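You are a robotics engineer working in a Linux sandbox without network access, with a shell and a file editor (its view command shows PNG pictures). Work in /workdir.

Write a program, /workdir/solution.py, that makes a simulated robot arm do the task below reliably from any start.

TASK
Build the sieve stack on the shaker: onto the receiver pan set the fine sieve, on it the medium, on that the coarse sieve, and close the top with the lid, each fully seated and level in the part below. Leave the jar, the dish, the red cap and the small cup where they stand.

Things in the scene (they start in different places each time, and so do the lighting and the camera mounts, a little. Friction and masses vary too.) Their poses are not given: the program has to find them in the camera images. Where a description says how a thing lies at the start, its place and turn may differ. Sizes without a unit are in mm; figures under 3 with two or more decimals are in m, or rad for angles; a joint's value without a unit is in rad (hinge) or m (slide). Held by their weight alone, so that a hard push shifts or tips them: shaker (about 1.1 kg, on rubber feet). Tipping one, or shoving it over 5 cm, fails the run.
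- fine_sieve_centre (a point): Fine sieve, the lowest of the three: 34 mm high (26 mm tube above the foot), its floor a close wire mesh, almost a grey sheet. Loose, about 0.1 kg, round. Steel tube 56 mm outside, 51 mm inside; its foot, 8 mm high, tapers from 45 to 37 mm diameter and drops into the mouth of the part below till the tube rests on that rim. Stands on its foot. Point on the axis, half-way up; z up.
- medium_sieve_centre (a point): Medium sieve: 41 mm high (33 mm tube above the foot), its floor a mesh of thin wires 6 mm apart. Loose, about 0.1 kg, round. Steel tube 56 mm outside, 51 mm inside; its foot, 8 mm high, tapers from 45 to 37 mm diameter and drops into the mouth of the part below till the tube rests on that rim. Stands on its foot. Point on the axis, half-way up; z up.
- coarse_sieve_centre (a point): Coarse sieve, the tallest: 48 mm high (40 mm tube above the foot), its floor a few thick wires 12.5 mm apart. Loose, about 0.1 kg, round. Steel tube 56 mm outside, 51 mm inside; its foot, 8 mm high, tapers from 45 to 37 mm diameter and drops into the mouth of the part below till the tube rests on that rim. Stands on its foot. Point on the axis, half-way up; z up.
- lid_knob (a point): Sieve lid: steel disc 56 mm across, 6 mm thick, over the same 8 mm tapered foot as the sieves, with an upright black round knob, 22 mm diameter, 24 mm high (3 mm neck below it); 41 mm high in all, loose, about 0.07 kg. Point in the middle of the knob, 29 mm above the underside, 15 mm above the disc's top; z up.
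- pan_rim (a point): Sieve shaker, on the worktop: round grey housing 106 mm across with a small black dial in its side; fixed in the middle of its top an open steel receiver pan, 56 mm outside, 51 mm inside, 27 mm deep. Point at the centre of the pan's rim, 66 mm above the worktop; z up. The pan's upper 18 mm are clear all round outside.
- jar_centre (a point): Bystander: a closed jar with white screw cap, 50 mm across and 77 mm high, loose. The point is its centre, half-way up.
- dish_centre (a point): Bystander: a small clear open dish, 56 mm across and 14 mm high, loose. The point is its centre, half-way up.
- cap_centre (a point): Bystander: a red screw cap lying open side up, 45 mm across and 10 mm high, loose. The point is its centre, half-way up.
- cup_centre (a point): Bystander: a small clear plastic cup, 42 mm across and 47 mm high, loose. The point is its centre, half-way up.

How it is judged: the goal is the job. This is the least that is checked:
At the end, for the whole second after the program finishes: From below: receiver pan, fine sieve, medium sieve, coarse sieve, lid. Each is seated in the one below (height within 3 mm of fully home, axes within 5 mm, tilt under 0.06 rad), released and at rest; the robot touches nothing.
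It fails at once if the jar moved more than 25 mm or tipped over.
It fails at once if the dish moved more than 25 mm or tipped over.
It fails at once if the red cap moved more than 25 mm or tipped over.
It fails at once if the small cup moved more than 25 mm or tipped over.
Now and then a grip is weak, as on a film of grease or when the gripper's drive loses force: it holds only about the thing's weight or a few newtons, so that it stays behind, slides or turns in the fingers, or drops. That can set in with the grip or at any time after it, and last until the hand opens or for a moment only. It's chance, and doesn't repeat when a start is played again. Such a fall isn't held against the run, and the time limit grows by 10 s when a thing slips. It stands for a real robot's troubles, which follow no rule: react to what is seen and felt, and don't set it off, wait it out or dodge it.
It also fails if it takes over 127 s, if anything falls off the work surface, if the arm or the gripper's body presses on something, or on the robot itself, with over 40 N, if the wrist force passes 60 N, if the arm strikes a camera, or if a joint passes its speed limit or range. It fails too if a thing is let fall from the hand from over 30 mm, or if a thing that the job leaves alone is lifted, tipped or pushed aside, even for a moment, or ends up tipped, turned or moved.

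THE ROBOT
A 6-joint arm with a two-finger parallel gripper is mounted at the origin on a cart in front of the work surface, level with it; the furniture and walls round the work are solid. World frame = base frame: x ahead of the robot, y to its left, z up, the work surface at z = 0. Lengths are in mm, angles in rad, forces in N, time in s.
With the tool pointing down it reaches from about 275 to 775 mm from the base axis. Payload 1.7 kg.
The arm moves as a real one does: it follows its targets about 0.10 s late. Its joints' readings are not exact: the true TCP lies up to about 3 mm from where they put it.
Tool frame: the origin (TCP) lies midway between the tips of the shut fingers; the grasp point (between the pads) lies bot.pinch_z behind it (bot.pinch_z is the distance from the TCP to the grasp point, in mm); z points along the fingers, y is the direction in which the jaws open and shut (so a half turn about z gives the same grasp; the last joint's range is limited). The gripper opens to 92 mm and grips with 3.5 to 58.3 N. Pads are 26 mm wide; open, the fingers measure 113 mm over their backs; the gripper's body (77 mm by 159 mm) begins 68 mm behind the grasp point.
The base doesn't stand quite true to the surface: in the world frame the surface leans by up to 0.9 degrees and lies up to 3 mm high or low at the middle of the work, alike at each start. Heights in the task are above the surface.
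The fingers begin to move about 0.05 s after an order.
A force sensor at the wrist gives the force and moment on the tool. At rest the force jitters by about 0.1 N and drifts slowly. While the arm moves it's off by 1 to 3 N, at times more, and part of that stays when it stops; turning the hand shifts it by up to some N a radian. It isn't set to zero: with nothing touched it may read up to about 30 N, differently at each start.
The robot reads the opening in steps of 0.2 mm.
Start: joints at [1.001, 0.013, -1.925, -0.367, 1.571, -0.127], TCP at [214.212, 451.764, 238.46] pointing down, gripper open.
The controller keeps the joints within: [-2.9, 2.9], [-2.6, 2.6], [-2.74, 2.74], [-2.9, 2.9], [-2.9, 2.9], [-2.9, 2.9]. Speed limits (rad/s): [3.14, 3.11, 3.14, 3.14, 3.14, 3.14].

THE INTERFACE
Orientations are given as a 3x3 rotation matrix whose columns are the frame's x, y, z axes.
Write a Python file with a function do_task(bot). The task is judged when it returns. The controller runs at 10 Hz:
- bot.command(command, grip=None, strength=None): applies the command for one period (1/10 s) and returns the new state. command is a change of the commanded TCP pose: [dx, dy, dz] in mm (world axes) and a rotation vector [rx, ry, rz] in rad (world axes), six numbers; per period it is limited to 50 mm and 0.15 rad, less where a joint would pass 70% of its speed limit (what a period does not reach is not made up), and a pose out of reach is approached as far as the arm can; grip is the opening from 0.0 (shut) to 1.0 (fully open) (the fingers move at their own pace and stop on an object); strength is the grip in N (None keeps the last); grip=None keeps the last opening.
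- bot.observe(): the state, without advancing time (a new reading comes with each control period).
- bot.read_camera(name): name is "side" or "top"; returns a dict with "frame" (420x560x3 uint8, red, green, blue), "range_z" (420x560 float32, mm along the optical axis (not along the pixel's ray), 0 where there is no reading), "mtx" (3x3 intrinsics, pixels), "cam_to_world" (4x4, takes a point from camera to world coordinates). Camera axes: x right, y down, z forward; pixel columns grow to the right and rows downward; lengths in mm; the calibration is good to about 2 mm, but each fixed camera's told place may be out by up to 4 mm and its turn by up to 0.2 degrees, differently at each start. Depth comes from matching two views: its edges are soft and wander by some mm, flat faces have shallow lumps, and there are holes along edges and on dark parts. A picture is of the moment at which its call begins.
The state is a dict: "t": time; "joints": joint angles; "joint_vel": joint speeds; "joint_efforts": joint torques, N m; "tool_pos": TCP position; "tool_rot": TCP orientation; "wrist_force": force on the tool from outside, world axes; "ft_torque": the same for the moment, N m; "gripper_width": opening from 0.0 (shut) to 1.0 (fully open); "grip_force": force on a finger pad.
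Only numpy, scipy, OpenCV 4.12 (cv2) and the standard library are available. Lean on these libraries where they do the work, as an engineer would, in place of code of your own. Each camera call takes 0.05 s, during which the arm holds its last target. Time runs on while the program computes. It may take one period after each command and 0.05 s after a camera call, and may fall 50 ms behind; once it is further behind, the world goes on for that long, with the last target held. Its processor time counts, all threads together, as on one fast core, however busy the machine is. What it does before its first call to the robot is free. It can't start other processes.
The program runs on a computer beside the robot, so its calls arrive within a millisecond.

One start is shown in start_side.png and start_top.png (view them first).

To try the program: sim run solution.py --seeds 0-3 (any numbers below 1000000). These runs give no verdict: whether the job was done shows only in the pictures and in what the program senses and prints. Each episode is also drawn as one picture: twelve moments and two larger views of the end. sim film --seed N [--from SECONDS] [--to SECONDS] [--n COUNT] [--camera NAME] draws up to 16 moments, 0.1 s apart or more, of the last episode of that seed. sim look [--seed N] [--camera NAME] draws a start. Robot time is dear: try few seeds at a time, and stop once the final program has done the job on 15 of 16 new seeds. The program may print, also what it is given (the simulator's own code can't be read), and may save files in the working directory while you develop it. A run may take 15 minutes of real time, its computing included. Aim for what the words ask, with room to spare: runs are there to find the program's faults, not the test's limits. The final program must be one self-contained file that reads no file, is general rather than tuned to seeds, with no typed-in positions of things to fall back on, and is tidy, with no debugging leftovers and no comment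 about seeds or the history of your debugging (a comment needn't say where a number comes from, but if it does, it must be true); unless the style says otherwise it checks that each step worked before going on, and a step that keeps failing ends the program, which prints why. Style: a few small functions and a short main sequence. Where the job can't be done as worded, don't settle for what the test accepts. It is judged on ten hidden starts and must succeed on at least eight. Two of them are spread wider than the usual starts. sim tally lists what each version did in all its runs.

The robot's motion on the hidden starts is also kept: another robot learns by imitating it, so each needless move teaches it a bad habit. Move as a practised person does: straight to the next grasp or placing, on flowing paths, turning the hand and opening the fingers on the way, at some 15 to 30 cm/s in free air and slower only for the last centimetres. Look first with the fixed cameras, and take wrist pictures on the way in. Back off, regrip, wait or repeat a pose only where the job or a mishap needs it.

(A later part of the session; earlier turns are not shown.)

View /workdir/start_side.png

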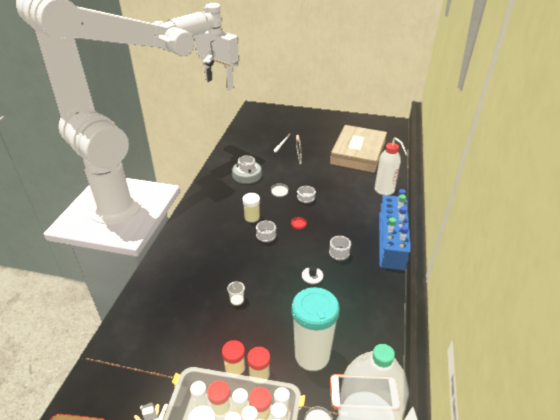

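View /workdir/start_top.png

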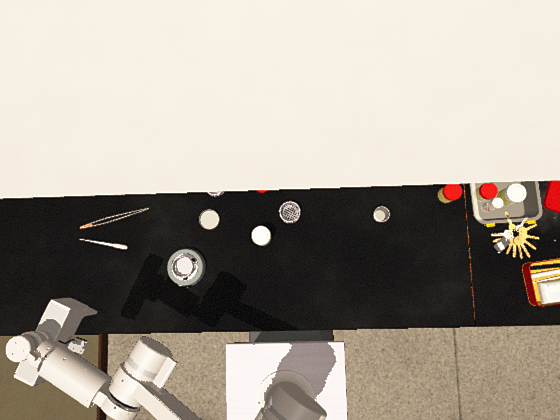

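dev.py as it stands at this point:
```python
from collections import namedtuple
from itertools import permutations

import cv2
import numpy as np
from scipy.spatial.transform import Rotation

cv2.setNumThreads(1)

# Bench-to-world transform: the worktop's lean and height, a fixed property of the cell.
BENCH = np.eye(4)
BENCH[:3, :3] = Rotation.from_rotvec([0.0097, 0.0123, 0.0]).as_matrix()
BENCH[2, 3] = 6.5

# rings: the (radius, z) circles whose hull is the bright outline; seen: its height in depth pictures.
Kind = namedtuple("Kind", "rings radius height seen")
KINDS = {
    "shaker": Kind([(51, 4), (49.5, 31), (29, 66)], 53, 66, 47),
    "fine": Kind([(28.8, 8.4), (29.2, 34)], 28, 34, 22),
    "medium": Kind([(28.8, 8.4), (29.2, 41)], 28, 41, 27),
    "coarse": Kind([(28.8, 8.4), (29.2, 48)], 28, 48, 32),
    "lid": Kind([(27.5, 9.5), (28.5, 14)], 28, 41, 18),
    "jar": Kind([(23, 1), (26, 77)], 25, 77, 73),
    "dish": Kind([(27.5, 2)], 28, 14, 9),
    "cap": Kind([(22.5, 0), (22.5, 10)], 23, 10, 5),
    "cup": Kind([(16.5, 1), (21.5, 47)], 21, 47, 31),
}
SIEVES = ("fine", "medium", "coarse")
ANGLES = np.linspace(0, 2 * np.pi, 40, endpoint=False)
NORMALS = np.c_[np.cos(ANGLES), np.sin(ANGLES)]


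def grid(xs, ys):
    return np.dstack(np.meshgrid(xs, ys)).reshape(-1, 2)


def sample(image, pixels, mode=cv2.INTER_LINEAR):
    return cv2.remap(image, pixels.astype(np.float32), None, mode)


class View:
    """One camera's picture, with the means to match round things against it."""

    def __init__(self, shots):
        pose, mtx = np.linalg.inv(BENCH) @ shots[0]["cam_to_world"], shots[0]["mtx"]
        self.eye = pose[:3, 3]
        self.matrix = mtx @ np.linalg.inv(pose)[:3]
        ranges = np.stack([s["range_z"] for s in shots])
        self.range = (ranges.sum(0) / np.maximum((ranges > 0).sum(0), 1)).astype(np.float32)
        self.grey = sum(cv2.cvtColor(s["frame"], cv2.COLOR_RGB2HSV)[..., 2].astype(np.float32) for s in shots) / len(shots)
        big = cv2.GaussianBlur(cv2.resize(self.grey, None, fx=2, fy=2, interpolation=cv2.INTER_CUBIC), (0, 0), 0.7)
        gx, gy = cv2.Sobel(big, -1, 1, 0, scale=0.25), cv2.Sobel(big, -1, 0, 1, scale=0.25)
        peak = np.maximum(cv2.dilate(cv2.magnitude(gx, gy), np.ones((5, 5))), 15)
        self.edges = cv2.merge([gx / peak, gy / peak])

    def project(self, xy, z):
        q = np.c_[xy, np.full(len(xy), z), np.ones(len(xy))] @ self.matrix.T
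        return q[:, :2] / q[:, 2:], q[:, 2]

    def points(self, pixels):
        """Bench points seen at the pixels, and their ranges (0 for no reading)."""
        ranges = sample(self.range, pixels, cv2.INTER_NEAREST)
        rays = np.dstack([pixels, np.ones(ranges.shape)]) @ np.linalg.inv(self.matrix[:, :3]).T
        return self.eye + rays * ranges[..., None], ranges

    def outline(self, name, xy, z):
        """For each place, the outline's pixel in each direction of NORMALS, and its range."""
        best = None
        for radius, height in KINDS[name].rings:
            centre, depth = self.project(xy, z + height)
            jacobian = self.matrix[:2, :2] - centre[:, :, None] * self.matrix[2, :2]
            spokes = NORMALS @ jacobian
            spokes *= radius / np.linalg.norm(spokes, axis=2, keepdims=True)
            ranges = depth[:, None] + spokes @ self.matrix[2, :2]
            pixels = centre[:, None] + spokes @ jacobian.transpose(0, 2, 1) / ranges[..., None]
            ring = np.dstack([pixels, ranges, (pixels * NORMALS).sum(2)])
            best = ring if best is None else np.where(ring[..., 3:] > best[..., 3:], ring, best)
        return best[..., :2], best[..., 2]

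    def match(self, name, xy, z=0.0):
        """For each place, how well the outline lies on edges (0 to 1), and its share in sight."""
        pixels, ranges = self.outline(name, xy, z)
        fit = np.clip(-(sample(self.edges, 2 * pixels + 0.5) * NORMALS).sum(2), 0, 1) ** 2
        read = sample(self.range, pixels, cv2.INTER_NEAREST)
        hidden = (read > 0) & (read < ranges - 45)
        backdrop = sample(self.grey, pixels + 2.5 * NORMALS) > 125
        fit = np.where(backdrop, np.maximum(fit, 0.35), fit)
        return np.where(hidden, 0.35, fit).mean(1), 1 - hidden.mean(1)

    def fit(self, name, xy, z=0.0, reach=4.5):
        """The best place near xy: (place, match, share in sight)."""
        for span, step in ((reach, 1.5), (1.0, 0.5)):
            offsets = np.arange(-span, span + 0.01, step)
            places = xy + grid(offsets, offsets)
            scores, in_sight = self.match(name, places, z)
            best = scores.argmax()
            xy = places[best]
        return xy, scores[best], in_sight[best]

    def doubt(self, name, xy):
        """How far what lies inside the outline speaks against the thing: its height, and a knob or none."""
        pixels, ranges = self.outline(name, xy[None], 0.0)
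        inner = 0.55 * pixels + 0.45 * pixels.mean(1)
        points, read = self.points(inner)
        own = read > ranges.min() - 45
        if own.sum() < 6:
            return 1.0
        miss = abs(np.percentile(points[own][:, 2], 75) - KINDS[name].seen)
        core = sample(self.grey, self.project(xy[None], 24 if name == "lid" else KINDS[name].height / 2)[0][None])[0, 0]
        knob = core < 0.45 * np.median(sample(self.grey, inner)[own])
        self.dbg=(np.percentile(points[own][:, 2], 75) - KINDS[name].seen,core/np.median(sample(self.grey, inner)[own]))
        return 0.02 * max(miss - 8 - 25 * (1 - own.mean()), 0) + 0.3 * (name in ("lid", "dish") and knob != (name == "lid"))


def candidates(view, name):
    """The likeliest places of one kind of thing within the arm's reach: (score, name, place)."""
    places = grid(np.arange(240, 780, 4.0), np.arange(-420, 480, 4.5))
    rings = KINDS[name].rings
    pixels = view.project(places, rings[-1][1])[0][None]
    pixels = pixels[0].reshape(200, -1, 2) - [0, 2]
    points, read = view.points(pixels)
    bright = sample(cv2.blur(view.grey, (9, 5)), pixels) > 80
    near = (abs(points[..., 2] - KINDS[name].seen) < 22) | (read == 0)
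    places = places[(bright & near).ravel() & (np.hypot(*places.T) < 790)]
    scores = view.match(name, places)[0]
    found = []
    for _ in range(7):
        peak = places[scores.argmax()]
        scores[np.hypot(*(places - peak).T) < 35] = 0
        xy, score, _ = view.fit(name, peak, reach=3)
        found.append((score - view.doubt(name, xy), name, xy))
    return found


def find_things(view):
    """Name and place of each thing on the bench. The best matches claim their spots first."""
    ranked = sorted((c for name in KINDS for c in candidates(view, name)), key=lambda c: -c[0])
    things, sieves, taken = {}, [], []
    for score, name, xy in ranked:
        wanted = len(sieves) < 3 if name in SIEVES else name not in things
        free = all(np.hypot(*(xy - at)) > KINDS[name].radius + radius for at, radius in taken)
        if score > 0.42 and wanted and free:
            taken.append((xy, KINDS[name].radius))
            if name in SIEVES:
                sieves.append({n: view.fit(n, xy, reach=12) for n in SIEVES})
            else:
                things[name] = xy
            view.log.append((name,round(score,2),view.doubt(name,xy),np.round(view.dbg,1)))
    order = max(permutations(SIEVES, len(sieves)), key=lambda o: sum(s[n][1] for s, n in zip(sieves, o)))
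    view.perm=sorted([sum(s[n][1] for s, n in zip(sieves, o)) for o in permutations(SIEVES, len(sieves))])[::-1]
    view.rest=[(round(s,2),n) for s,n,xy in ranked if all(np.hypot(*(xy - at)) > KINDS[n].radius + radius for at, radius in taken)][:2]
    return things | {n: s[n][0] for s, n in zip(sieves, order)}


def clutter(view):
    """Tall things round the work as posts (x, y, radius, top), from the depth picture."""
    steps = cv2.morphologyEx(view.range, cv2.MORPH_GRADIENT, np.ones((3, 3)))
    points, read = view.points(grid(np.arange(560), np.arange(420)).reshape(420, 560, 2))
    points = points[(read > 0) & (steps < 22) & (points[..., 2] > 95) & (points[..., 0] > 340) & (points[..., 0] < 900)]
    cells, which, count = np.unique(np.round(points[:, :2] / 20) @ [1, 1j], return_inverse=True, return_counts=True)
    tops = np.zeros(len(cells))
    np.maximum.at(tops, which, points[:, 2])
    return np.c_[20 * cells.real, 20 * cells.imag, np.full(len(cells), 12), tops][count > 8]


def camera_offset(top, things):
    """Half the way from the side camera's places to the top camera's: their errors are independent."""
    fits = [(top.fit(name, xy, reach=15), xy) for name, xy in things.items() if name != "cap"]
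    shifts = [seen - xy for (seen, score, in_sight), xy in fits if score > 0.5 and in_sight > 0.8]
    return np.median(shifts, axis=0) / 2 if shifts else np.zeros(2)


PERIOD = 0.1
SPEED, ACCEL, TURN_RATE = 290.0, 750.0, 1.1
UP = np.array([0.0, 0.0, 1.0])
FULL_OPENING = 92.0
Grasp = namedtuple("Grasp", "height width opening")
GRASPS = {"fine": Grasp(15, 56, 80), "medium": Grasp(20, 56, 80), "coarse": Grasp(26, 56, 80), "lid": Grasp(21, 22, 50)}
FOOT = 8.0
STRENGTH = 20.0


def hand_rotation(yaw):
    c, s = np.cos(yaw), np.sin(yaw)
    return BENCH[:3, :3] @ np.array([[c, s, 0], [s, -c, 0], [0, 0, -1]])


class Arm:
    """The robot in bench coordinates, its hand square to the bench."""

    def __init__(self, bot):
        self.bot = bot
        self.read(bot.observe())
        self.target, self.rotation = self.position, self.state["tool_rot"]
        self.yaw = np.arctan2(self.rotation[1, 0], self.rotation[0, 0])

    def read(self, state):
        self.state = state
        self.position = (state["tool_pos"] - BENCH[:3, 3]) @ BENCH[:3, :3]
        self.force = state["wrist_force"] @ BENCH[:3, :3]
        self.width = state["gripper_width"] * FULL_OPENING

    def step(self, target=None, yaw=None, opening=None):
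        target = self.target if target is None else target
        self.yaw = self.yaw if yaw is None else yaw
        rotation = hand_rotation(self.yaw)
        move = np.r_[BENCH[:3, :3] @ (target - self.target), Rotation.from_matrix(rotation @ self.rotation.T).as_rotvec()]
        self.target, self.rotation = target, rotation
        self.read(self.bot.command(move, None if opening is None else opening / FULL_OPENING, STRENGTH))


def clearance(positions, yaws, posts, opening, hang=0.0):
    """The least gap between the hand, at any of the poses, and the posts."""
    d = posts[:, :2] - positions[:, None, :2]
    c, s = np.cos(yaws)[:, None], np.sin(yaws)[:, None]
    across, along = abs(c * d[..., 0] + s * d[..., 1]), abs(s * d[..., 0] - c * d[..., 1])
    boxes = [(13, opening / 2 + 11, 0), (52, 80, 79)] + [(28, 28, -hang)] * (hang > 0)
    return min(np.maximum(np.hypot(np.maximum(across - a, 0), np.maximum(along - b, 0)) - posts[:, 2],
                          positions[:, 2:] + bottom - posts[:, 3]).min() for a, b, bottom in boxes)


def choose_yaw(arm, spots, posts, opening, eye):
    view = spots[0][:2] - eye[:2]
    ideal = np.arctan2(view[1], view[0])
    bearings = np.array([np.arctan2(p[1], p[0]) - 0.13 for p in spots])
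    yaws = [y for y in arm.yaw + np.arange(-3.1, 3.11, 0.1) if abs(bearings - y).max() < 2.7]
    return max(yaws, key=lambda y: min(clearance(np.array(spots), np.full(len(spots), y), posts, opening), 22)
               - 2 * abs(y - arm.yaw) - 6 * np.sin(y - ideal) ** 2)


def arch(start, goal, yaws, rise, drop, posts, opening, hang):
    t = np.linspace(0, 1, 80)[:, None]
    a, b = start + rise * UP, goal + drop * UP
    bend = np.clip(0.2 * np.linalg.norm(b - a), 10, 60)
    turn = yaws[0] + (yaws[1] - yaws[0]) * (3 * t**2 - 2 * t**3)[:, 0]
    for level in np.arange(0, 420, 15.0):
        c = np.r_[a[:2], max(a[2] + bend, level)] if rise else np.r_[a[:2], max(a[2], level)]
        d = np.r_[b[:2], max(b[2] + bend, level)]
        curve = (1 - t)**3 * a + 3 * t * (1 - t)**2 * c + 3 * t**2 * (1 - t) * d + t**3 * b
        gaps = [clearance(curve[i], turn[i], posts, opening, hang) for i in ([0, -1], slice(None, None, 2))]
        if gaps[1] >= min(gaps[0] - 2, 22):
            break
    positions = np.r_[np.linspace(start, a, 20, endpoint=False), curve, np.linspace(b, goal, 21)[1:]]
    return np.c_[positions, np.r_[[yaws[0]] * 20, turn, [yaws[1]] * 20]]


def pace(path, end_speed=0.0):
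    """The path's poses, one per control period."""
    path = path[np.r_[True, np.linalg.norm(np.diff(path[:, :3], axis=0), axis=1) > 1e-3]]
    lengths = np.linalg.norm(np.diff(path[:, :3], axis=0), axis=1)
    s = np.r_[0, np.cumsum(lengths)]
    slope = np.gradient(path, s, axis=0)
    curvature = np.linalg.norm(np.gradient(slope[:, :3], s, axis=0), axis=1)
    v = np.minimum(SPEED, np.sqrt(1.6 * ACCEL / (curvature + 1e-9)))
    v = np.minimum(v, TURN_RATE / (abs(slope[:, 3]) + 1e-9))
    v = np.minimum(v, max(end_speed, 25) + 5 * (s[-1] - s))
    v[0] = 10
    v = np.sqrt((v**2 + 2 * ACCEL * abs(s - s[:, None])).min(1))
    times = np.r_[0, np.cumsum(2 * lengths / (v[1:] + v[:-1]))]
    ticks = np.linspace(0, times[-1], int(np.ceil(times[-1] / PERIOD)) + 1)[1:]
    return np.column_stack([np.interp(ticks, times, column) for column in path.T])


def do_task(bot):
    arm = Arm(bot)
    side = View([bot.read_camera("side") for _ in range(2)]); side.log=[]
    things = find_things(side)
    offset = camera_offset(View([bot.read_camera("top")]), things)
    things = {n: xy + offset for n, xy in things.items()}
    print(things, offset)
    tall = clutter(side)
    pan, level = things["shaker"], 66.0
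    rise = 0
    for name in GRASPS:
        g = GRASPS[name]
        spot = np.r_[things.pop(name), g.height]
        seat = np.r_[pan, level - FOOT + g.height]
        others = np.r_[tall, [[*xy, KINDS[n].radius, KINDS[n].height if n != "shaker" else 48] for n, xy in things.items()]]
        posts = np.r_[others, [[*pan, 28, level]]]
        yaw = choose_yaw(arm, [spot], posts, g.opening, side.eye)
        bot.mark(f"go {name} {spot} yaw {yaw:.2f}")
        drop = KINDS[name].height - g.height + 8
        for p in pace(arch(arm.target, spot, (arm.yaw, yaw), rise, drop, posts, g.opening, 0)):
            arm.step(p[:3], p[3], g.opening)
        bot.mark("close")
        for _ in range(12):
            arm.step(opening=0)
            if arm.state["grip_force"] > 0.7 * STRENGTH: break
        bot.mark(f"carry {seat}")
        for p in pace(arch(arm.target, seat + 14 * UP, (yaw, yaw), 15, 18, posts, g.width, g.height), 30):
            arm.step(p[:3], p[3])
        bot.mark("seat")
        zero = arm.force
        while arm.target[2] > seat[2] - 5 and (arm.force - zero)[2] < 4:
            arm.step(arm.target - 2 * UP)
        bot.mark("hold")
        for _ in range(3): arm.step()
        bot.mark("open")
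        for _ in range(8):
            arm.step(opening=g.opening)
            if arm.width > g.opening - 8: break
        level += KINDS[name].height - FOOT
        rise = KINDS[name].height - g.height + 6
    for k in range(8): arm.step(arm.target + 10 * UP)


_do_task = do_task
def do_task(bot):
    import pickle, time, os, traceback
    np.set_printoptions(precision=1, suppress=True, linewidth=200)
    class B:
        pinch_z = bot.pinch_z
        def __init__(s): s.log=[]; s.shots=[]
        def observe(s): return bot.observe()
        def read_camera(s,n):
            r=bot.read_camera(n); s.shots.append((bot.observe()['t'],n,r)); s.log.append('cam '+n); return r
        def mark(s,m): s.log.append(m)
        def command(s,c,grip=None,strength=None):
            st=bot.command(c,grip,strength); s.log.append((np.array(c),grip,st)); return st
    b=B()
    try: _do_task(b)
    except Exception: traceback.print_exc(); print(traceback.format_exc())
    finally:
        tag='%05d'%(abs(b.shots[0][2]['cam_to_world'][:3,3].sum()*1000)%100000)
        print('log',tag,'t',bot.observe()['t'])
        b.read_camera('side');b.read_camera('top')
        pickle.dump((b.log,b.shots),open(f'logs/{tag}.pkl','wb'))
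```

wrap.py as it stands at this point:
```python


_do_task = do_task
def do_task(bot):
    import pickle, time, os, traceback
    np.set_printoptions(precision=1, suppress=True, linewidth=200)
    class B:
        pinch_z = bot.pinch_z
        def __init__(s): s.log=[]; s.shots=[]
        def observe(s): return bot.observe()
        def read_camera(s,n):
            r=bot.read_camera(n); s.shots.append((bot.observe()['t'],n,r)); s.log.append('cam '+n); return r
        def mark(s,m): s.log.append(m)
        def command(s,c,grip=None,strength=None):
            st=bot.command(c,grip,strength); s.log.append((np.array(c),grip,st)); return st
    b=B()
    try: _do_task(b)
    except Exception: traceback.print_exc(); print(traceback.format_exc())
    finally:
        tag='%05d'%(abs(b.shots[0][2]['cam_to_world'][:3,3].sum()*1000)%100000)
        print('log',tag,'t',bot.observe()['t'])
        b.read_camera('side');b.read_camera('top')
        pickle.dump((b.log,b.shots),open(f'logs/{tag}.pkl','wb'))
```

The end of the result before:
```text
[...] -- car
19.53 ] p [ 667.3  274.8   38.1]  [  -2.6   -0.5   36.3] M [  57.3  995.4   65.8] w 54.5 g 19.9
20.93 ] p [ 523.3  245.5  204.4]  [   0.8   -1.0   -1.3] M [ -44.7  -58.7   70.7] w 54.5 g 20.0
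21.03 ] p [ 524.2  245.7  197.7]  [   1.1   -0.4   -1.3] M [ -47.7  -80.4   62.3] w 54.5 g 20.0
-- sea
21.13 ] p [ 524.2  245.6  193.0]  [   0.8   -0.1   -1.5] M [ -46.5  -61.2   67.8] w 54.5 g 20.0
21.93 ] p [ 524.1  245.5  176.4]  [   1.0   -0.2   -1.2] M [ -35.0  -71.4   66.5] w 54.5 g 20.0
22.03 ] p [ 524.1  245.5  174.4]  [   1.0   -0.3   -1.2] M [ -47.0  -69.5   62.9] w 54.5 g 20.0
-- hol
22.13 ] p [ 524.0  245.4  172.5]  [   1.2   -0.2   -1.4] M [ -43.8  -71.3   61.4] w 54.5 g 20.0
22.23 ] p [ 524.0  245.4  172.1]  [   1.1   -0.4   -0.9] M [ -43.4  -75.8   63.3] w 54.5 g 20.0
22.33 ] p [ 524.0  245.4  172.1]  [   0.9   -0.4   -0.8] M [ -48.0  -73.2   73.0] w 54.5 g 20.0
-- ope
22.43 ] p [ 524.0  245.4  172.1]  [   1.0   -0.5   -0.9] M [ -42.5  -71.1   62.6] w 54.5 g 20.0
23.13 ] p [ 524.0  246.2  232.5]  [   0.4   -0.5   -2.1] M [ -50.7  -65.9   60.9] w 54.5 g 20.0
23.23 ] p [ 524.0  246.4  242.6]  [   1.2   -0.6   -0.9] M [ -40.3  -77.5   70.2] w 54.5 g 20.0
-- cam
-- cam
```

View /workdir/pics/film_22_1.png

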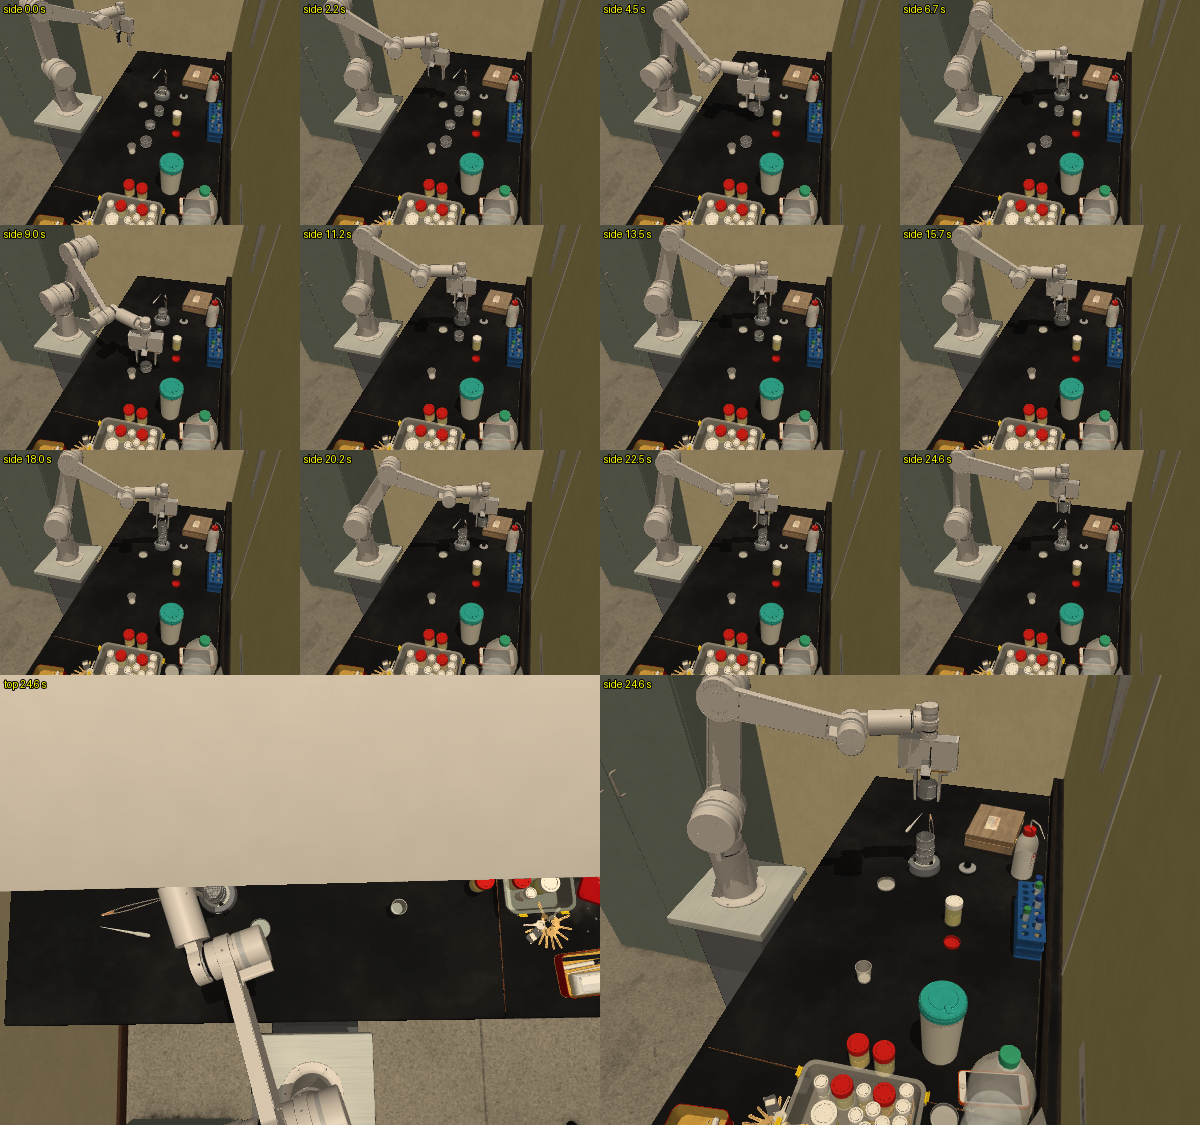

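```bash
cd /workdir; cat > solution.py <<'E'
"""Builds the sieve stack on the shaker: fine, medium and coarse sieve, then the lid.

The things are found by matching their outlines in the fixed cameras, and each part is seated by feel.
All places are in bench coordinates: the world frame laid onto the leaning worktop. Units: mm, rad, N, s.
"""
from collections import namedtuple
from itertools import permutations

import cv2
import numpy as np
from scipy.ndimage import gaussian_filter1d
from scipy.spatial import ConvexHull
from scipy.spatial.transform import Rotation

cv2.setNumThreads(1)

# Bench to world: the worktop's lean and height, the same at each start (mean of depth pictures).
BENCH = np.eye(4)
BENCH[:3, :3] = Rotation.from_rotvec([0.0097, 0.0123, 0.0]).as_matrix()
BENCH[2, 3] = 6.5
UP = np.array([0.0, 0.0, 1.0])

# rings: the (radius, z) circles whose hull is the bright outline; seen: its height in depth pictures.
Kind = namedtuple("Kind", "rings radius height seen")
KINDS = {
    "shaker": Kind([(51, 4), (49.5, 31), (29, 66)], 53, 48, 47),
    "fine": Kind([(28.8, 8.4), (29.2, 34)], 28, 34, 22),
    "medium": Kind([(28.8, 8.4), (29.2, 41)], 28, 41, 27),
    "coarse": Kind([(28.8, 8.4), (29.2, 48)], 28, 48, 32),
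    "lid": Kind([(27.5, 9.5), (28.5, 14)], 28, 41, 18),
    "jar": Kind([(23, 1), (26, 77)], 25, 77, 73),
    "dish": Kind([(27.5, 2)], 28, 14, 9),
    "cap": Kind([(22.5, 0), (22.5, 10)], 23, 10, 5),
    "cup": Kind([(16.5, 1), (21.5, 47)], 21, 47, 31),
}
SIEVES = ("fine", "medium", "coarse")

# tip: height of the fingertips over the part's underside; base: height of that underside when seated.
Part = namedtuple("Part", "tip width opening base")
PARTS = {
    "fine": Part(15, 56, 80, 58),
    "medium": Part(20, 56, 80, 84),
    "coarse": Part(26, 56, 80, 117),
    "lid": Part(21, 22, 52, 157),
}
FOOT = 8.0

PERIOD = 0.1
SPEED, ACCEL, TURN_RATE = 290.0, 750.0, 1.1
SIDE_GAP, TOP_GAP = 14.0, 30.0
FULL_OPENING, STRENGTH = 92.0, 20.0
SENSOR_TO_TCP = 190.0
TOUCH = 3.5
TRIES = 5

ANGLES = np.linspace(0, 2 * np.pi, 40, endpoint=False)
NORMALS = np.c_[np.cos(ANGLES), np.sin(ANGLES)]


class Failure(Exception):
    """The job can't go on."""


# ---------------------------------------------------------------- seeing

def grid(xs, ys):
    return np.dstack(np.meshgrid(xs, ys))


def sample(image, pixels, mode=cv2.INTER_LINEAR):
    return cv2.remap(image, pixels.astype(np.float32), None, mode)


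class View:
    """One camera's picture, with the means to match round things against it."""

    def __init__(self, shots):
        pose = np.linalg.inv(BENCH) @ shots[0]["cam_to_world"]
        self.eye, self.heading = pose[:3, 3], np.arctan2(pose[1, 2], pose[0, 2])
        self.matrix = shots[0]["mtx"] @ np.linalg.inv(pose)[:3]
        ranges = np.stack([s["range_z"] for s in shots])
        self.range = (ranges.sum(0) / np.maximum((ranges > 0).sum(0), 1)).astype(np.float32)
        values = [cv2.cvtColor(s["frame"], cv2.COLOR_RGB2HSV)[..., 2] for s in shots]
        self.grey = np.mean(values, axis=0, dtype=np.float32)
        big = cv2.GaussianBlur(cv2.resize(self.grey, None, fx=2, fy=2, interpolation=cv2.INTER_CUBIC), (0, 0), 0.7)
        gx, gy = cv2.Sobel(big, -1, 1, 0, scale=0.25), cv2.Sobel(big, -1, 0, 1, scale=0.25)
        peak = np.maximum(cv2.dilate(cv2.magnitude(gx, gy), np.ones((5, 5))), 15)
        self.edges = cv2.merge([gx / peak, gy / peak])

    def project(self, xy, z):
        """Pixels and ranges of places at height z."""
        q = xy @ self.matrix[:, :2].T + z * self.matrix[:, 2] + self.matrix[:, 3]
        return q[..., :2] / q[..., 2:], q[..., 2]

    def points(self, pixels):
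        """The points seen at the pixels, and their ranges (0 for no reading)."""
        ranges = sample(self.range, pixels, cv2.INTER_NEAREST)
        rays = np.dstack([pixels, np.ones(ranges.shape)]) @ np.linalg.inv(self.matrix[:, :3]).T
        return self.eye + rays * ranges[..., None], ranges

    def outline(self, name, places, z=0.0):
        """For each place, the outline's outermost pixel in each direction of NORMALS, and its range."""
        best = None
        for radius, height in KINDS[name].rings:
            centre, depth = self.project(places, z + height)
            jacobian = self.matrix[:2, :2] - centre[:, :, None] * self.matrix[2, :2]
            spokes = NORMALS @ jacobian
            spokes *= radius / np.linalg.norm(spokes, axis=2, keepdims=True)
            ranges = depth[:, None] + spokes @ self.matrix[2, :2]
            pixels = centre[:, None] + spokes @ jacobian.transpose(0, 2, 1) / ranges[..., None]
            ring = np.dstack([pixels, ranges, (pixels * NORMALS).sum(2)])
            best = ring if best is None else np.where(ring[..., 3:] > best[..., 3:], ring, best)
        return best[..., :2], best[..., 2]

    def match(self, name, places, z=0.0):
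        """For each place, how well the outline lies on edges (0 to 1), and the share of it in sight.

        Stretches that are hidden, or in front of something bright, count neither for nor against.
        """
        pixels, ranges = self.outline(name, places, z)
        fit = np.clip(-(sample(self.edges, 2 * pixels + 0.5) * NORMALS).sum(2), 0, 1) ** 2
        read = sample(self.range, pixels, cv2.INTER_NEAREST)
        hidden = (read > 0) & (read < ranges - 45)
        backdrop = sample(self.grey, pixels + 2.5 * NORMALS) > 125
        fit = np.where(backdrop, np.maximum(fit, 0.35), fit)
        return np.where(hidden, 0.35, fit).mean(1), 1 - hidden.mean(1)

    def fit(self, name, xy, reach, z=0.0):
        """The best place within reach of xy: (place, match, share in sight)."""
        for span, step in ((reach, 1.5), (1.0, 0.5)):
            offsets = np.arange(-span, span + 0.01, step)
            places = xy + grid(offsets, offsets).reshape(-1, 2)
            scores, in_sight = self.match(name, places, z)
            best = scores.argmax()
            xy = places[best]
        return xy, scores[best], in_sight[best]

    def doubt(self, name, xy):
        """How far the inside of the outline speaks against the thing: its height, and a knob or none."""
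        pixels, ranges = self.outline(name, xy[None])
        inner = 0.55 * pixels + 0.45 * pixels.mean(1)
        points, read = self.points(inner)
        own = read > ranges.min() - 45
        if own.sum() < 6:
            return 1.0
        miss = abs(np.percentile(points[own][:, 2], 75) - KINDS[name].seen)
        core = sample(self.grey, self.project(xy[None, None], 24 if name == "lid" else 7)[0])[0, 0]
        knob = core < 0.45 * np.median(sample(self.grey, inner)[own])
        mixed_up = name in ("lid", "dish") and knob != (name == "lid")
        return 0.02 * max(miss - 8 - 25 * (1 - own.mean()), 0) + 0.3 * mixed_up


def candidates(view, name):
    """The likeliest places of one kind of thing within the arm's reach: (score, name, place)."""
    places = grid(np.arange(240, 780, 4.0), np.arange(-420, 480, 4.5))
    pixels = view.project(places, KINDS[name].rings[-1][1])[0] - [0, 2]
    points, read = view.points(pixels)
    bright = sample(cv2.blur(view.grey, (9, 5)), pixels) > 80
    level = (abs(points[..., 2] - KINDS[name].seen) < 22) | (read == 0)
    places = places[bright & level & (np.linalg.norm(places, axis=2) < 790)]
    if not len(places):
        return
    scores = view.match(name, places)[0]
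    for _ in range(7):
        peak = places[scores.argmax()]
        scores[np.linalg.norm(places - peak, axis=1) < 35] = 0
        xy, score, _ = view.fit(name, peak, 3)
        yield score - view.doubt(name, xy), name, xy


def find_things(view, names):
    """The places of those named things that stand on the bench. The best matches claim their spots first."""
    wanted = [n for n in SIEVES if n in names]
    things, sieves, taken = {}, [], []
    for score, name, xy in sorted((c for n in names for c in candidates(view, n)), key=lambda c: -c[0]):
        missing = len(sieves) < len(wanted) if name in SIEVES else name not in things
        free = all(np.linalg.norm(xy - at) > KINDS[name].radius + radius for at, radius in taken)
        if score > 0.45 and missing and free:
            taken.append((xy, KINDS[name].radius))
            if name in SIEVES:
                sieves.append({n: view.fit(n, xy, 12) for n in wanted})
            else:
                things[name] = xy
    order = max(permutations(wanted, len(sieves)), key=lambda o: sum(s[n][1] for s, n in zip(sieves, o)))
    return things | {n: s[n][0] for s, n in zip(sieves, order)}


def find_clutter(view):
    """Tall things round the work, as posts (x, y, radius, top)."""
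    steps = cv2.morphologyEx(view.range, cv2.MORPH_GRADIENT, np.ones((3, 3)))
    points, read = view.points(grid(np.arange(steps.shape[1]), np.arange(steps.shape[0])))
    points = points[(read > 0) & (steps < 22) & (points[..., 2] > 95) & (abs(points[..., 0] - 620) < 280)]
    cells, which, count = np.unique(np.round(points[:, :2] / 20) @ [1, 1j], return_inverse=True, return_counts=True)
    tops = np.zeros(len(cells))
    np.maximum.at(tops, which, points[:, 2])
    return np.c_[20 * cells.real, 20 * cells.imag, np.full(len(cells), 12), tops][count > 8]


def camera_offset(top, things):
    """Half the way from the side camera's places to the top camera's, as their errors are independent."""
    fits = [(top.fit(name, xy, 15), xy) for name, xy in things.items() if name != "cap"]
    shifts = [seen - xy for (seen, score, in_sight), xy in fits if score > 0.5 and in_sight > 0.8]
    return np.median(shifts, axis=0) / 2 if shifts else np.zeros(2)


class Scene:
    """Where everything is, as far as the program knows."""

    def __init__(self, bot):
        self.bot = bot
        side = self.look()
        things = find_things(side, KINDS)
        missing = [n for n in ("shaker", *PARTS) if n not in things]
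        if missing:
            raise Failure(f"can't find: {', '.join(missing)}")
        self.offset = camera_offset(View([bot.read_camera("top")]), things)
        self.things = {name: xy + self.offset for name, xy in things.items()}
        self.clutter = find_clutter(side)
        self.heading = side.heading
        self.axis = self.things["shaker"]
        self.top = PARTS["fine"].base + FOOT

    def look(self):
        return View([self.bot.read_camera("side") for _ in range(2)])

    def posts(self, without=None):
        """All that the hand has to keep clear of, as posts (x, y, radius, top)."""
        loose = [[*xy, KINDS[n].radius, KINDS[n].height] for n, xy in self.things.items() if n != without]
        return np.vstack([self.clutter, *loose, [*self.axis, 28, self.top]])


# ---------------------------------------------------------------- moving

class Arm:
    """The robot in bench coordinates, its hand square to the bench."""

    def __init__(self, bot):
        self.bot = bot
        state = bot.observe()
        self.read(state)
        self.target, self.rotation, self.opening = self.position, state["tool_rot"], FULL_OPENING
        self.yaw = np.arctan2(self.rotation[1, 0], self.rotation[0, 0])

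    def read(self, state):
        self.position = (state["tool_pos"] - BENCH[:3, 3]) @ BENCH[:3, :3]
        self.wrench = np.r_[state["wrist_force"] @ BENCH[:3, :3], 1000 * state["ft_torque"] @ BENCH[:3, :3]]
        self.width, self.squeeze = state["gripper_width"] * FULL_OPENING, state["grip_force"]

    def step(self, target=None, yaw=None):
        """One control period towards a pose."""
        target = self.target if target is None else target
        self.yaw = self.yaw if yaw is None else yaw
        c, s = np.cos(self.yaw), np.sin(self.yaw)
        rotation = BENCH[:3, :3] @ [[c, s, 0], [s, -c, 0], [0, 0, -1]]
        turn = Rotation.from_matrix(rotation @ self.rotation.T).as_rotvec()
        move = BENCH[:3, :3] @ (target - self.target)
        self.target, self.rotation = target, rotation
        self.read(self.bot.command(np.r_[move, turn], self.opening / FULL_OPENING, STRENGTH))

    def holds(self, part):
        return abs(self.width - part.width) < 6


def gaps(poses, posts, opening, hang):
    """Sideways gaps from fingers, body and load to the posts, and the TCP heights that would graze their tops."""
    d = posts[:, :2] - poses[:, None, :2]
    c, s = np.cos(poses[:, 3:]), np.sin(poses[:, 3:])
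    across, along = abs(c * d[..., 0] + s * d[..., 1]), abs(s * d[..., 0] - c * d[..., 1])
    sideways = [np.hypot(np.maximum(across - a, 0), np.maximum(along - b, 0)) - posts[:, 2]
                for a, b in ((13, opening / 2 + 11), (52, 80))]
    sideways.append(np.hypot(across, along) - 28 - posts[:, 2])
    return np.hstack(sideways), np.r_[posts[:, 3], posts[:, 3] - 79, posts[:, 3] + hang]


def choose_yaw(spot, posts, opening, preferred):
    """The turn of the hand, near the preferred one, that leaves room for the open fingers at the spot."""
    posts = posts[np.linalg.norm(posts[:, :2] - spot[:2], axis=1) > 20]
    yaws = preferred + np.arange(-32, 33) * 0.1
    yaws = yaws[abs(np.arctan2(spot[1], spot[0]) - 0.13 - yaws) < 2.7]
    sideways, grazing = gaps(np.c_[np.tile(spot, (len(yaws), 1)), yaws], posts, opening, -np.inf)
    room = np.maximum(sideways, 2 * (spot[2] - grazing)).min(1)
    return yaws[np.argmax(np.minimum(room, 20) - 4 * abs(yaws - preferred))]


def resample(path, spacing):
    s = np.r_[0, np.cumsum(np.linalg.norm(np.diff(path[:, :3], axis=0), axis=1) + 1e-6)]
    marks = np.linspace(0, s[-1], int(s[-1] / spacing) + 3)
    return np.column_stack([np.interp(marks, s, column) for column in path.T])


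def arch(start, goal, posts, opening, hang=0.0):
    """Poses (x, y, z, yaw) from start to goal: a string drawn taut over the posts, its corners rounded."""
    t = np.linspace(0, 1, 60)
    line = start + np.c_[t, t, t, 3 * t**2 - 2 * t**3] * (goal - start)
    sideways, grazing = gaps(line, posts, opening, hang)
    floor = np.where(sideways < SIDE_GAP, grazing, hang + 10).max(1, initial=hang + 10) + TOP_GAP
    floor[[0, -1]] = np.maximum(floor[[0, -1]], [start[2], goal[2]])
    corners = np.sort(ConvexHull(np.r_[np.c_[t, floor], [[0, -1], [1, -1]]]).vertices)[:-2]
    line[:, 2] = np.interp(t, t[corners], floor[corners])
    path = resample(np.vstack([start, line, goal]), 2.0)
    padded = np.pad(path, ((32, 32), (0, 0)), "reflect", reflect_type="odd")
    return gaussian_filter1d(padded, 8, axis=0)[32:-32]


def pace(path, end_speed=25.0):
    """The poses along a path, one for each control period."""
    lengths = np.linalg.norm(np.diff(path[:, :3], axis=0), axis=1) + 1e-6
    s = np.r_[0, np.cumsum(lengths)]
    slope = np.gradient(path, s, axis=0)
    curvature = np.linalg.norm(np.gradient(slope[:, :3], s, axis=0), axis=1)
    v = np.minimum.reduce([np.sqrt(1.6 * ACCEL / (curvature + 1e-9)), TURN_RATE / (abs(slope[:, 3]) + 1e-9),
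                           np.minimum(SPEED, end_speed + 5 * (s[-1] - s))])
    v[0] = 10
    v = np.sqrt((v**2 + 2 * ACCEL * abs(s - s[:, None])).min(1))
    times = np.r_[0, np.cumsum(2 * lengths / (v[1:] + v[:-1]))]
    ticks = np.linspace(0, times[-1], int(np.ceil(times[-1] / PERIOD)) + 1)[1:]
    return np.column_stack([np.interp(ticks, times, column) for column in path.T])


def move_straight(arm, goal):
    for pose in pace(resample(np.c_[[arm.target, goal], [arm.yaw] * 2], 2.0), 60):
        arm.step(pose[:3])


# ---------------------------------------------------------------- the job

def grasp(arm, scene, name, spot):
    """Goes to the part and closes on it; tells whether it is in the fingers."""
    part, posts = PARTS[name], scene.posts()
    # Jaws across the line of sight: the camera's larger error, along it, then cancels between pick and place.
    yaw = choose_yaw(spot, posts, part.opening, scene.heading)
    start = np.r_[arm.target, arm.yaw]
    for pose in pace(arch(start, np.r_[spot, yaw], posts, max(arm.opening, part.opening))):
        if arm.opening < part.opening or np.linalg.norm(arm.position - start[:3]) > 50:
            arm.opening = part.opening
        arm.step(pose[:3], pose[3])
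    arm.opening = 0.0
    for _ in range(8):
        before = arm.width
        arm.step()
        if arm.squeeze > 0.7 * STRENGTH or before - arm.width < 0.5:
            break
    return arm.holds(part)


def carry(arm, scene, name):
    """Brings the part to just above the stack; tells whether it is still in the fingers."""
    part, posts = PARTS[name], scene.posts()
    home = np.r_[scene.axis, part.base + part.tip]
    goal = np.r_[home + 20 * UP, choose_yaw(home, posts, part.opening, arm.yaw)]
    for pose in pace(arch(np.r_[arm.target, arm.yaw], goal, posts, part.width, part.tip), 55):
        arm.step(pose[:3], pose[3])
        if not arm.holds(part):
            return False
    return True


def lower(arm, part, zero):
    """Lowers the part until it rests on something, giving way to the taper; returns its height above home."""
    home = part.base + part.tip
    for _ in range(30):
        force = (arm.wrench - zero)[:3]
        pushed = np.linalg.norm(force[:2]) > max(2.0, 0.6 * force[2])
        if (force[2] > TOUCH and not pushed) or arm.target[2] < home - 8 or not arm.holds(part):
            break
        if pushed:
            arm.step(arm.target + np.r_[np.clip(0.3 * force[:2], -1.5, 1.5), -0.5])
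        else:
            arm.step(arm.target - np.clip(0.35 * (arm.target[2] - home), 2.0, 5.0) * UP)
    return arm.position[2] - home


def way_off_rim(arm, part, zero):
    """The direction away from the point where the part bears, from the wrist's force and moment."""
    readings = []
    for _ in range(3):
        arm.step()
        readings.append(arm.wrench - zero)
    fx, fy, _, mx, my, _ = np.mean(readings, axis=0)
    lever = SENSOR_TO_TCP + part.tip
    way = np.array([my + lever * fx, lever * fy - mx, 0.0])
    return way / np.linalg.norm(way)


def seat(arm, part):
    """Sets the part into the mouth below; tells whether it was felt to come home."""
    zero = arm.wrench
    height = lower(arm, part, zero)
    if 3.5 < height < FOOT + 3.5 and arm.holds(part):
        way = way_off_rim(arm, part, zero)
        for _ in range(3):
            arm.step(np.r_[arm.target[:2], arm.position[2] + 1.5])
            for _ in range(2):
                arm.step(arm.target + 2 * way)
            blocked = (arm.wrench - zero)[:3] @ way < -2.5
            height = lower(arm, part, zero)
            if blocked or height < 3.5:
                break
    return height < 3.5 and arm.holds(part) and (arm.wrench - zero)[2] > TOUCH / 2


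def release(arm, part):
    arm.opening = part.opening
    for _ in range(8):
        arm.step(np.r_[arm.target[:2], max(arm.target[2], arm.position[2] - 1)])
        if arm.width > part.width + 14:
            return
    raise Failure("the fingers don't open")


def find_again(arm, scene, name, home):
    """After a mishap: lifts the hand out of the way and returns the spot at which to grasp the part anew."""
    part = PARTS[name]
    arm.opening = max(arm.opening, part.opening)
    move_straight(arm, np.r_[arm.target[:2], max(arm.target[2], scene.top + 130)])
    for parked in (False, True):
        if parked:
            for pose in pace(arch(np.r_[arm.target, arm.yaw], home, scene.posts(), arm.opening)):
                arm.step(pose[:3], pose[3])
        view = scene.look()
        found = find_things(view, [n for n in KINDS if n in scene.things or n == name])
        scene.things |= {n: xy + scene.offset for n, xy in found.items() if n != "shaker"}
        if name in found:
            return np.r_[scene.things[name], part.tip]
        xy, score, _ = view.fit(name, scene.axis - scene.offset, 9, part.base)
        print("on stack?", score)
        if score > 0.55:
            return np.r_[xy + scene.offset, part.base + part.tip]
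    raise Failure(f"the {name} part is not standing anywhere in sight")


def stack(arm, scene, name, home):
    """Puts one part onto the stack, trying again after a slip."""
    part = PARTS[name]
    spot = np.r_[scene.things[name], part.tip]
    for _ in range(TRIES):
        gripped = grasp(arm, scene, name, spot)
        scene.things.pop(name, None)
        seated = gripped and carry(arm, scene, name) and seat(arm, part)
        release(arm, part)
        if seated:
            scene.axis, scene.top = arm.target[:2], part.base + KINDS[name].height
            return
        print(f"{name}: slipped or not home, looking again")
        spot = find_again(arm, scene, name, home)
    raise Failure(f"the {name} part is not seated after {TRIES} tries")


def do_task(bot):
    try:
        scene, arm = Scene(bot), Arm(bot)
        home = np.r_[arm.target, arm.yaw]
        for name in PARTS:
            stack(arm, scene, name, home)
        move_straight(arm, arm.target + 60 * UP)
    except Failure as failure:
        print(f"Stopped: {failure}")
E
cat > wrap.py <<'E'


_do_task = do_task
def _trace(b, n):
    f=globals()[n]
    def g(*a,**k):
        b.mark('> '+n); r=f(*a,**k); b.mark(f'< {n} {r}')
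        if n=='lower': b.notes.append('%.1f'%r)
        if n=='way_off_rim': b.notes.append(str(r))
        if n=='choose_yaw': b.notes.append('y%.1f'%r)
        if n in('grasp','carry','seat') and not r: b.notes.append('%s-FAILED@%.1f'%(n,b.observe()['t']))
        if n=='camera_offset': b.notes.append(str(r))
        return r
    globals()[n]=g
def do_task(bot):
    import pickle, time, os, traceback
    np.set_printoptions(precision=1, suppress=True, linewidth=200)
    class B:
        pinch_z = bot.pinch_z
        def __init__(s): s.log=[]; s.shots=[]; s.notes=[]
        def observe(s): return bot.observe()
        def read_camera(s,n):
            r=bot.read_camera(n); s.shots.append((bot.observe()['t'],n,r)); s.log.append('cam '+n); return r
        def mark(s,m): s.log.append(m)
        def command(s,c,grip=None,strength=None):
            st=bot.command(c,grip,strength); s.log.append((np.array(c),grip,st)); return st
    b=B()
    for n in 'grasp carry lower seat way_off_rim release find_again choose_yaw camera_offset'.split():
        if n in globals(): _trace(b,n)
    try: globals().get('experiment',_do_task)(b)
    except Exception: print(traceback.format_exc())
    finally:
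        tag='%05d'%(abs(b.shots[0][2]['cam_to_world'][:3,3].sum()*1000)%100000)
        print('log',tag,'t',bot.observe()['t'],*b.notes)
        b.read_camera('side');b.read_camera('top')
        pickle.dump((b.log,b.shots),open(f'logs/{tag}.pkl','wb'))
E
cat > ends.py <<'E'
import pickle,sys,numpy as np,cv2
ims=[]
for tag in sys.argv[1:]:
    log,shots=pickle.load(open(f'logs/{tag}.pkl','rb'))
    a=shots[0][2]['frame'];b=shots[-2][2]['frame']
    for f in (a,b):
        f=cv2.resize(f[90:330,190:410,::-1],None,fx=2.2,fy=2.2,interpolation=cv2.INTER_CUBIC);cv2.putText(f,tag,(5,25),0,.7,(0,0,255),2);ims.append(f)
while len(ims)%4: ims.append(ims[0]*0)
cv2.imwrite('pics/ends.png',np.vstack([np.hstack(ims[i:i+4]) for i in range(0,len(ims),4)]))
E
cat solution.py wrap.py > dev.py; sim run dev.py --seeds 0-3 | tee out.txt; python3 ends.py $(grep -o 'log [0-9]*' out.txt | cut -c5-)
```

View /workdir/pics/ends.png

```text
seed 0: ran (24.88 s, 0.63 s of it while the program computed)
  peaks (forces smoothed over 0.04 s; joint_speed as a share of its limit): {'wrist_N': 10.94, 'joint_speed': 0.4}
  printed:
    log 87173 t 23.4833 [ 2.5 -1. ] y1.8 y1.8 1.1 y1.8 y1.8 -1.1 y1.8 y1.8 -2.2 y1.8 y1.8 0.7
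seed 1: ran (23.13 s, 0.98 s of it while the program computed)
  peaks (forces smoothed over 0.04 s; joint_speed as a share of its limit): {'wrist_N': 10.48, 'joint_speed': 0.36}
  printed:
    log 32768 t 21.7333 [-2.5  3.2] y1.8 y1.8 1.0 y1.7 y1.7 0.0 y1.8 y1.8 1.0 y1.8 y1.8 0.4
seed 2: ran (21.56 s, 0.71 s of it while the program computed)
  peaks (forces smoothed over 0.04 s; joint_speed as a share of its limit): {'wrist_N': 25.04, 'joint_speed': 0.39}
  printed:
    log 25609 t 20.1583 [ 1.  -1.8] y1.8 y1.8 0.5 y1.8 y1.8 1.0 y1.8 y1.8 0.8 y1.8 y1.8 -0.1
seed 3: ran (22.52 s, 0.68 s of it while the program computed)
  peaks (forces smoothed over 0.04 s; joint_speed as a share of its limit): {'wrist_N': 7.83, 'joint_speed': 0.46}
  printed:
    log 96454 t 21.125 [-1.8  0.5] y1.8 y1.8 1.1 y1.1 y1.1 1.7 y1.8 y1.8 1.6 y1.8 y1.8 1.9
seed 0 drawn, picture: /workdir/pics/film_26_0.png
seed 1 drawn, picture: /workdir/pics/film_26_1.png
seed 2 drawn, picture: /workdir/pics/film_26_2.png
seed 3 drawn, picture: /workdir/pics/film_26_3.png
4 run
```

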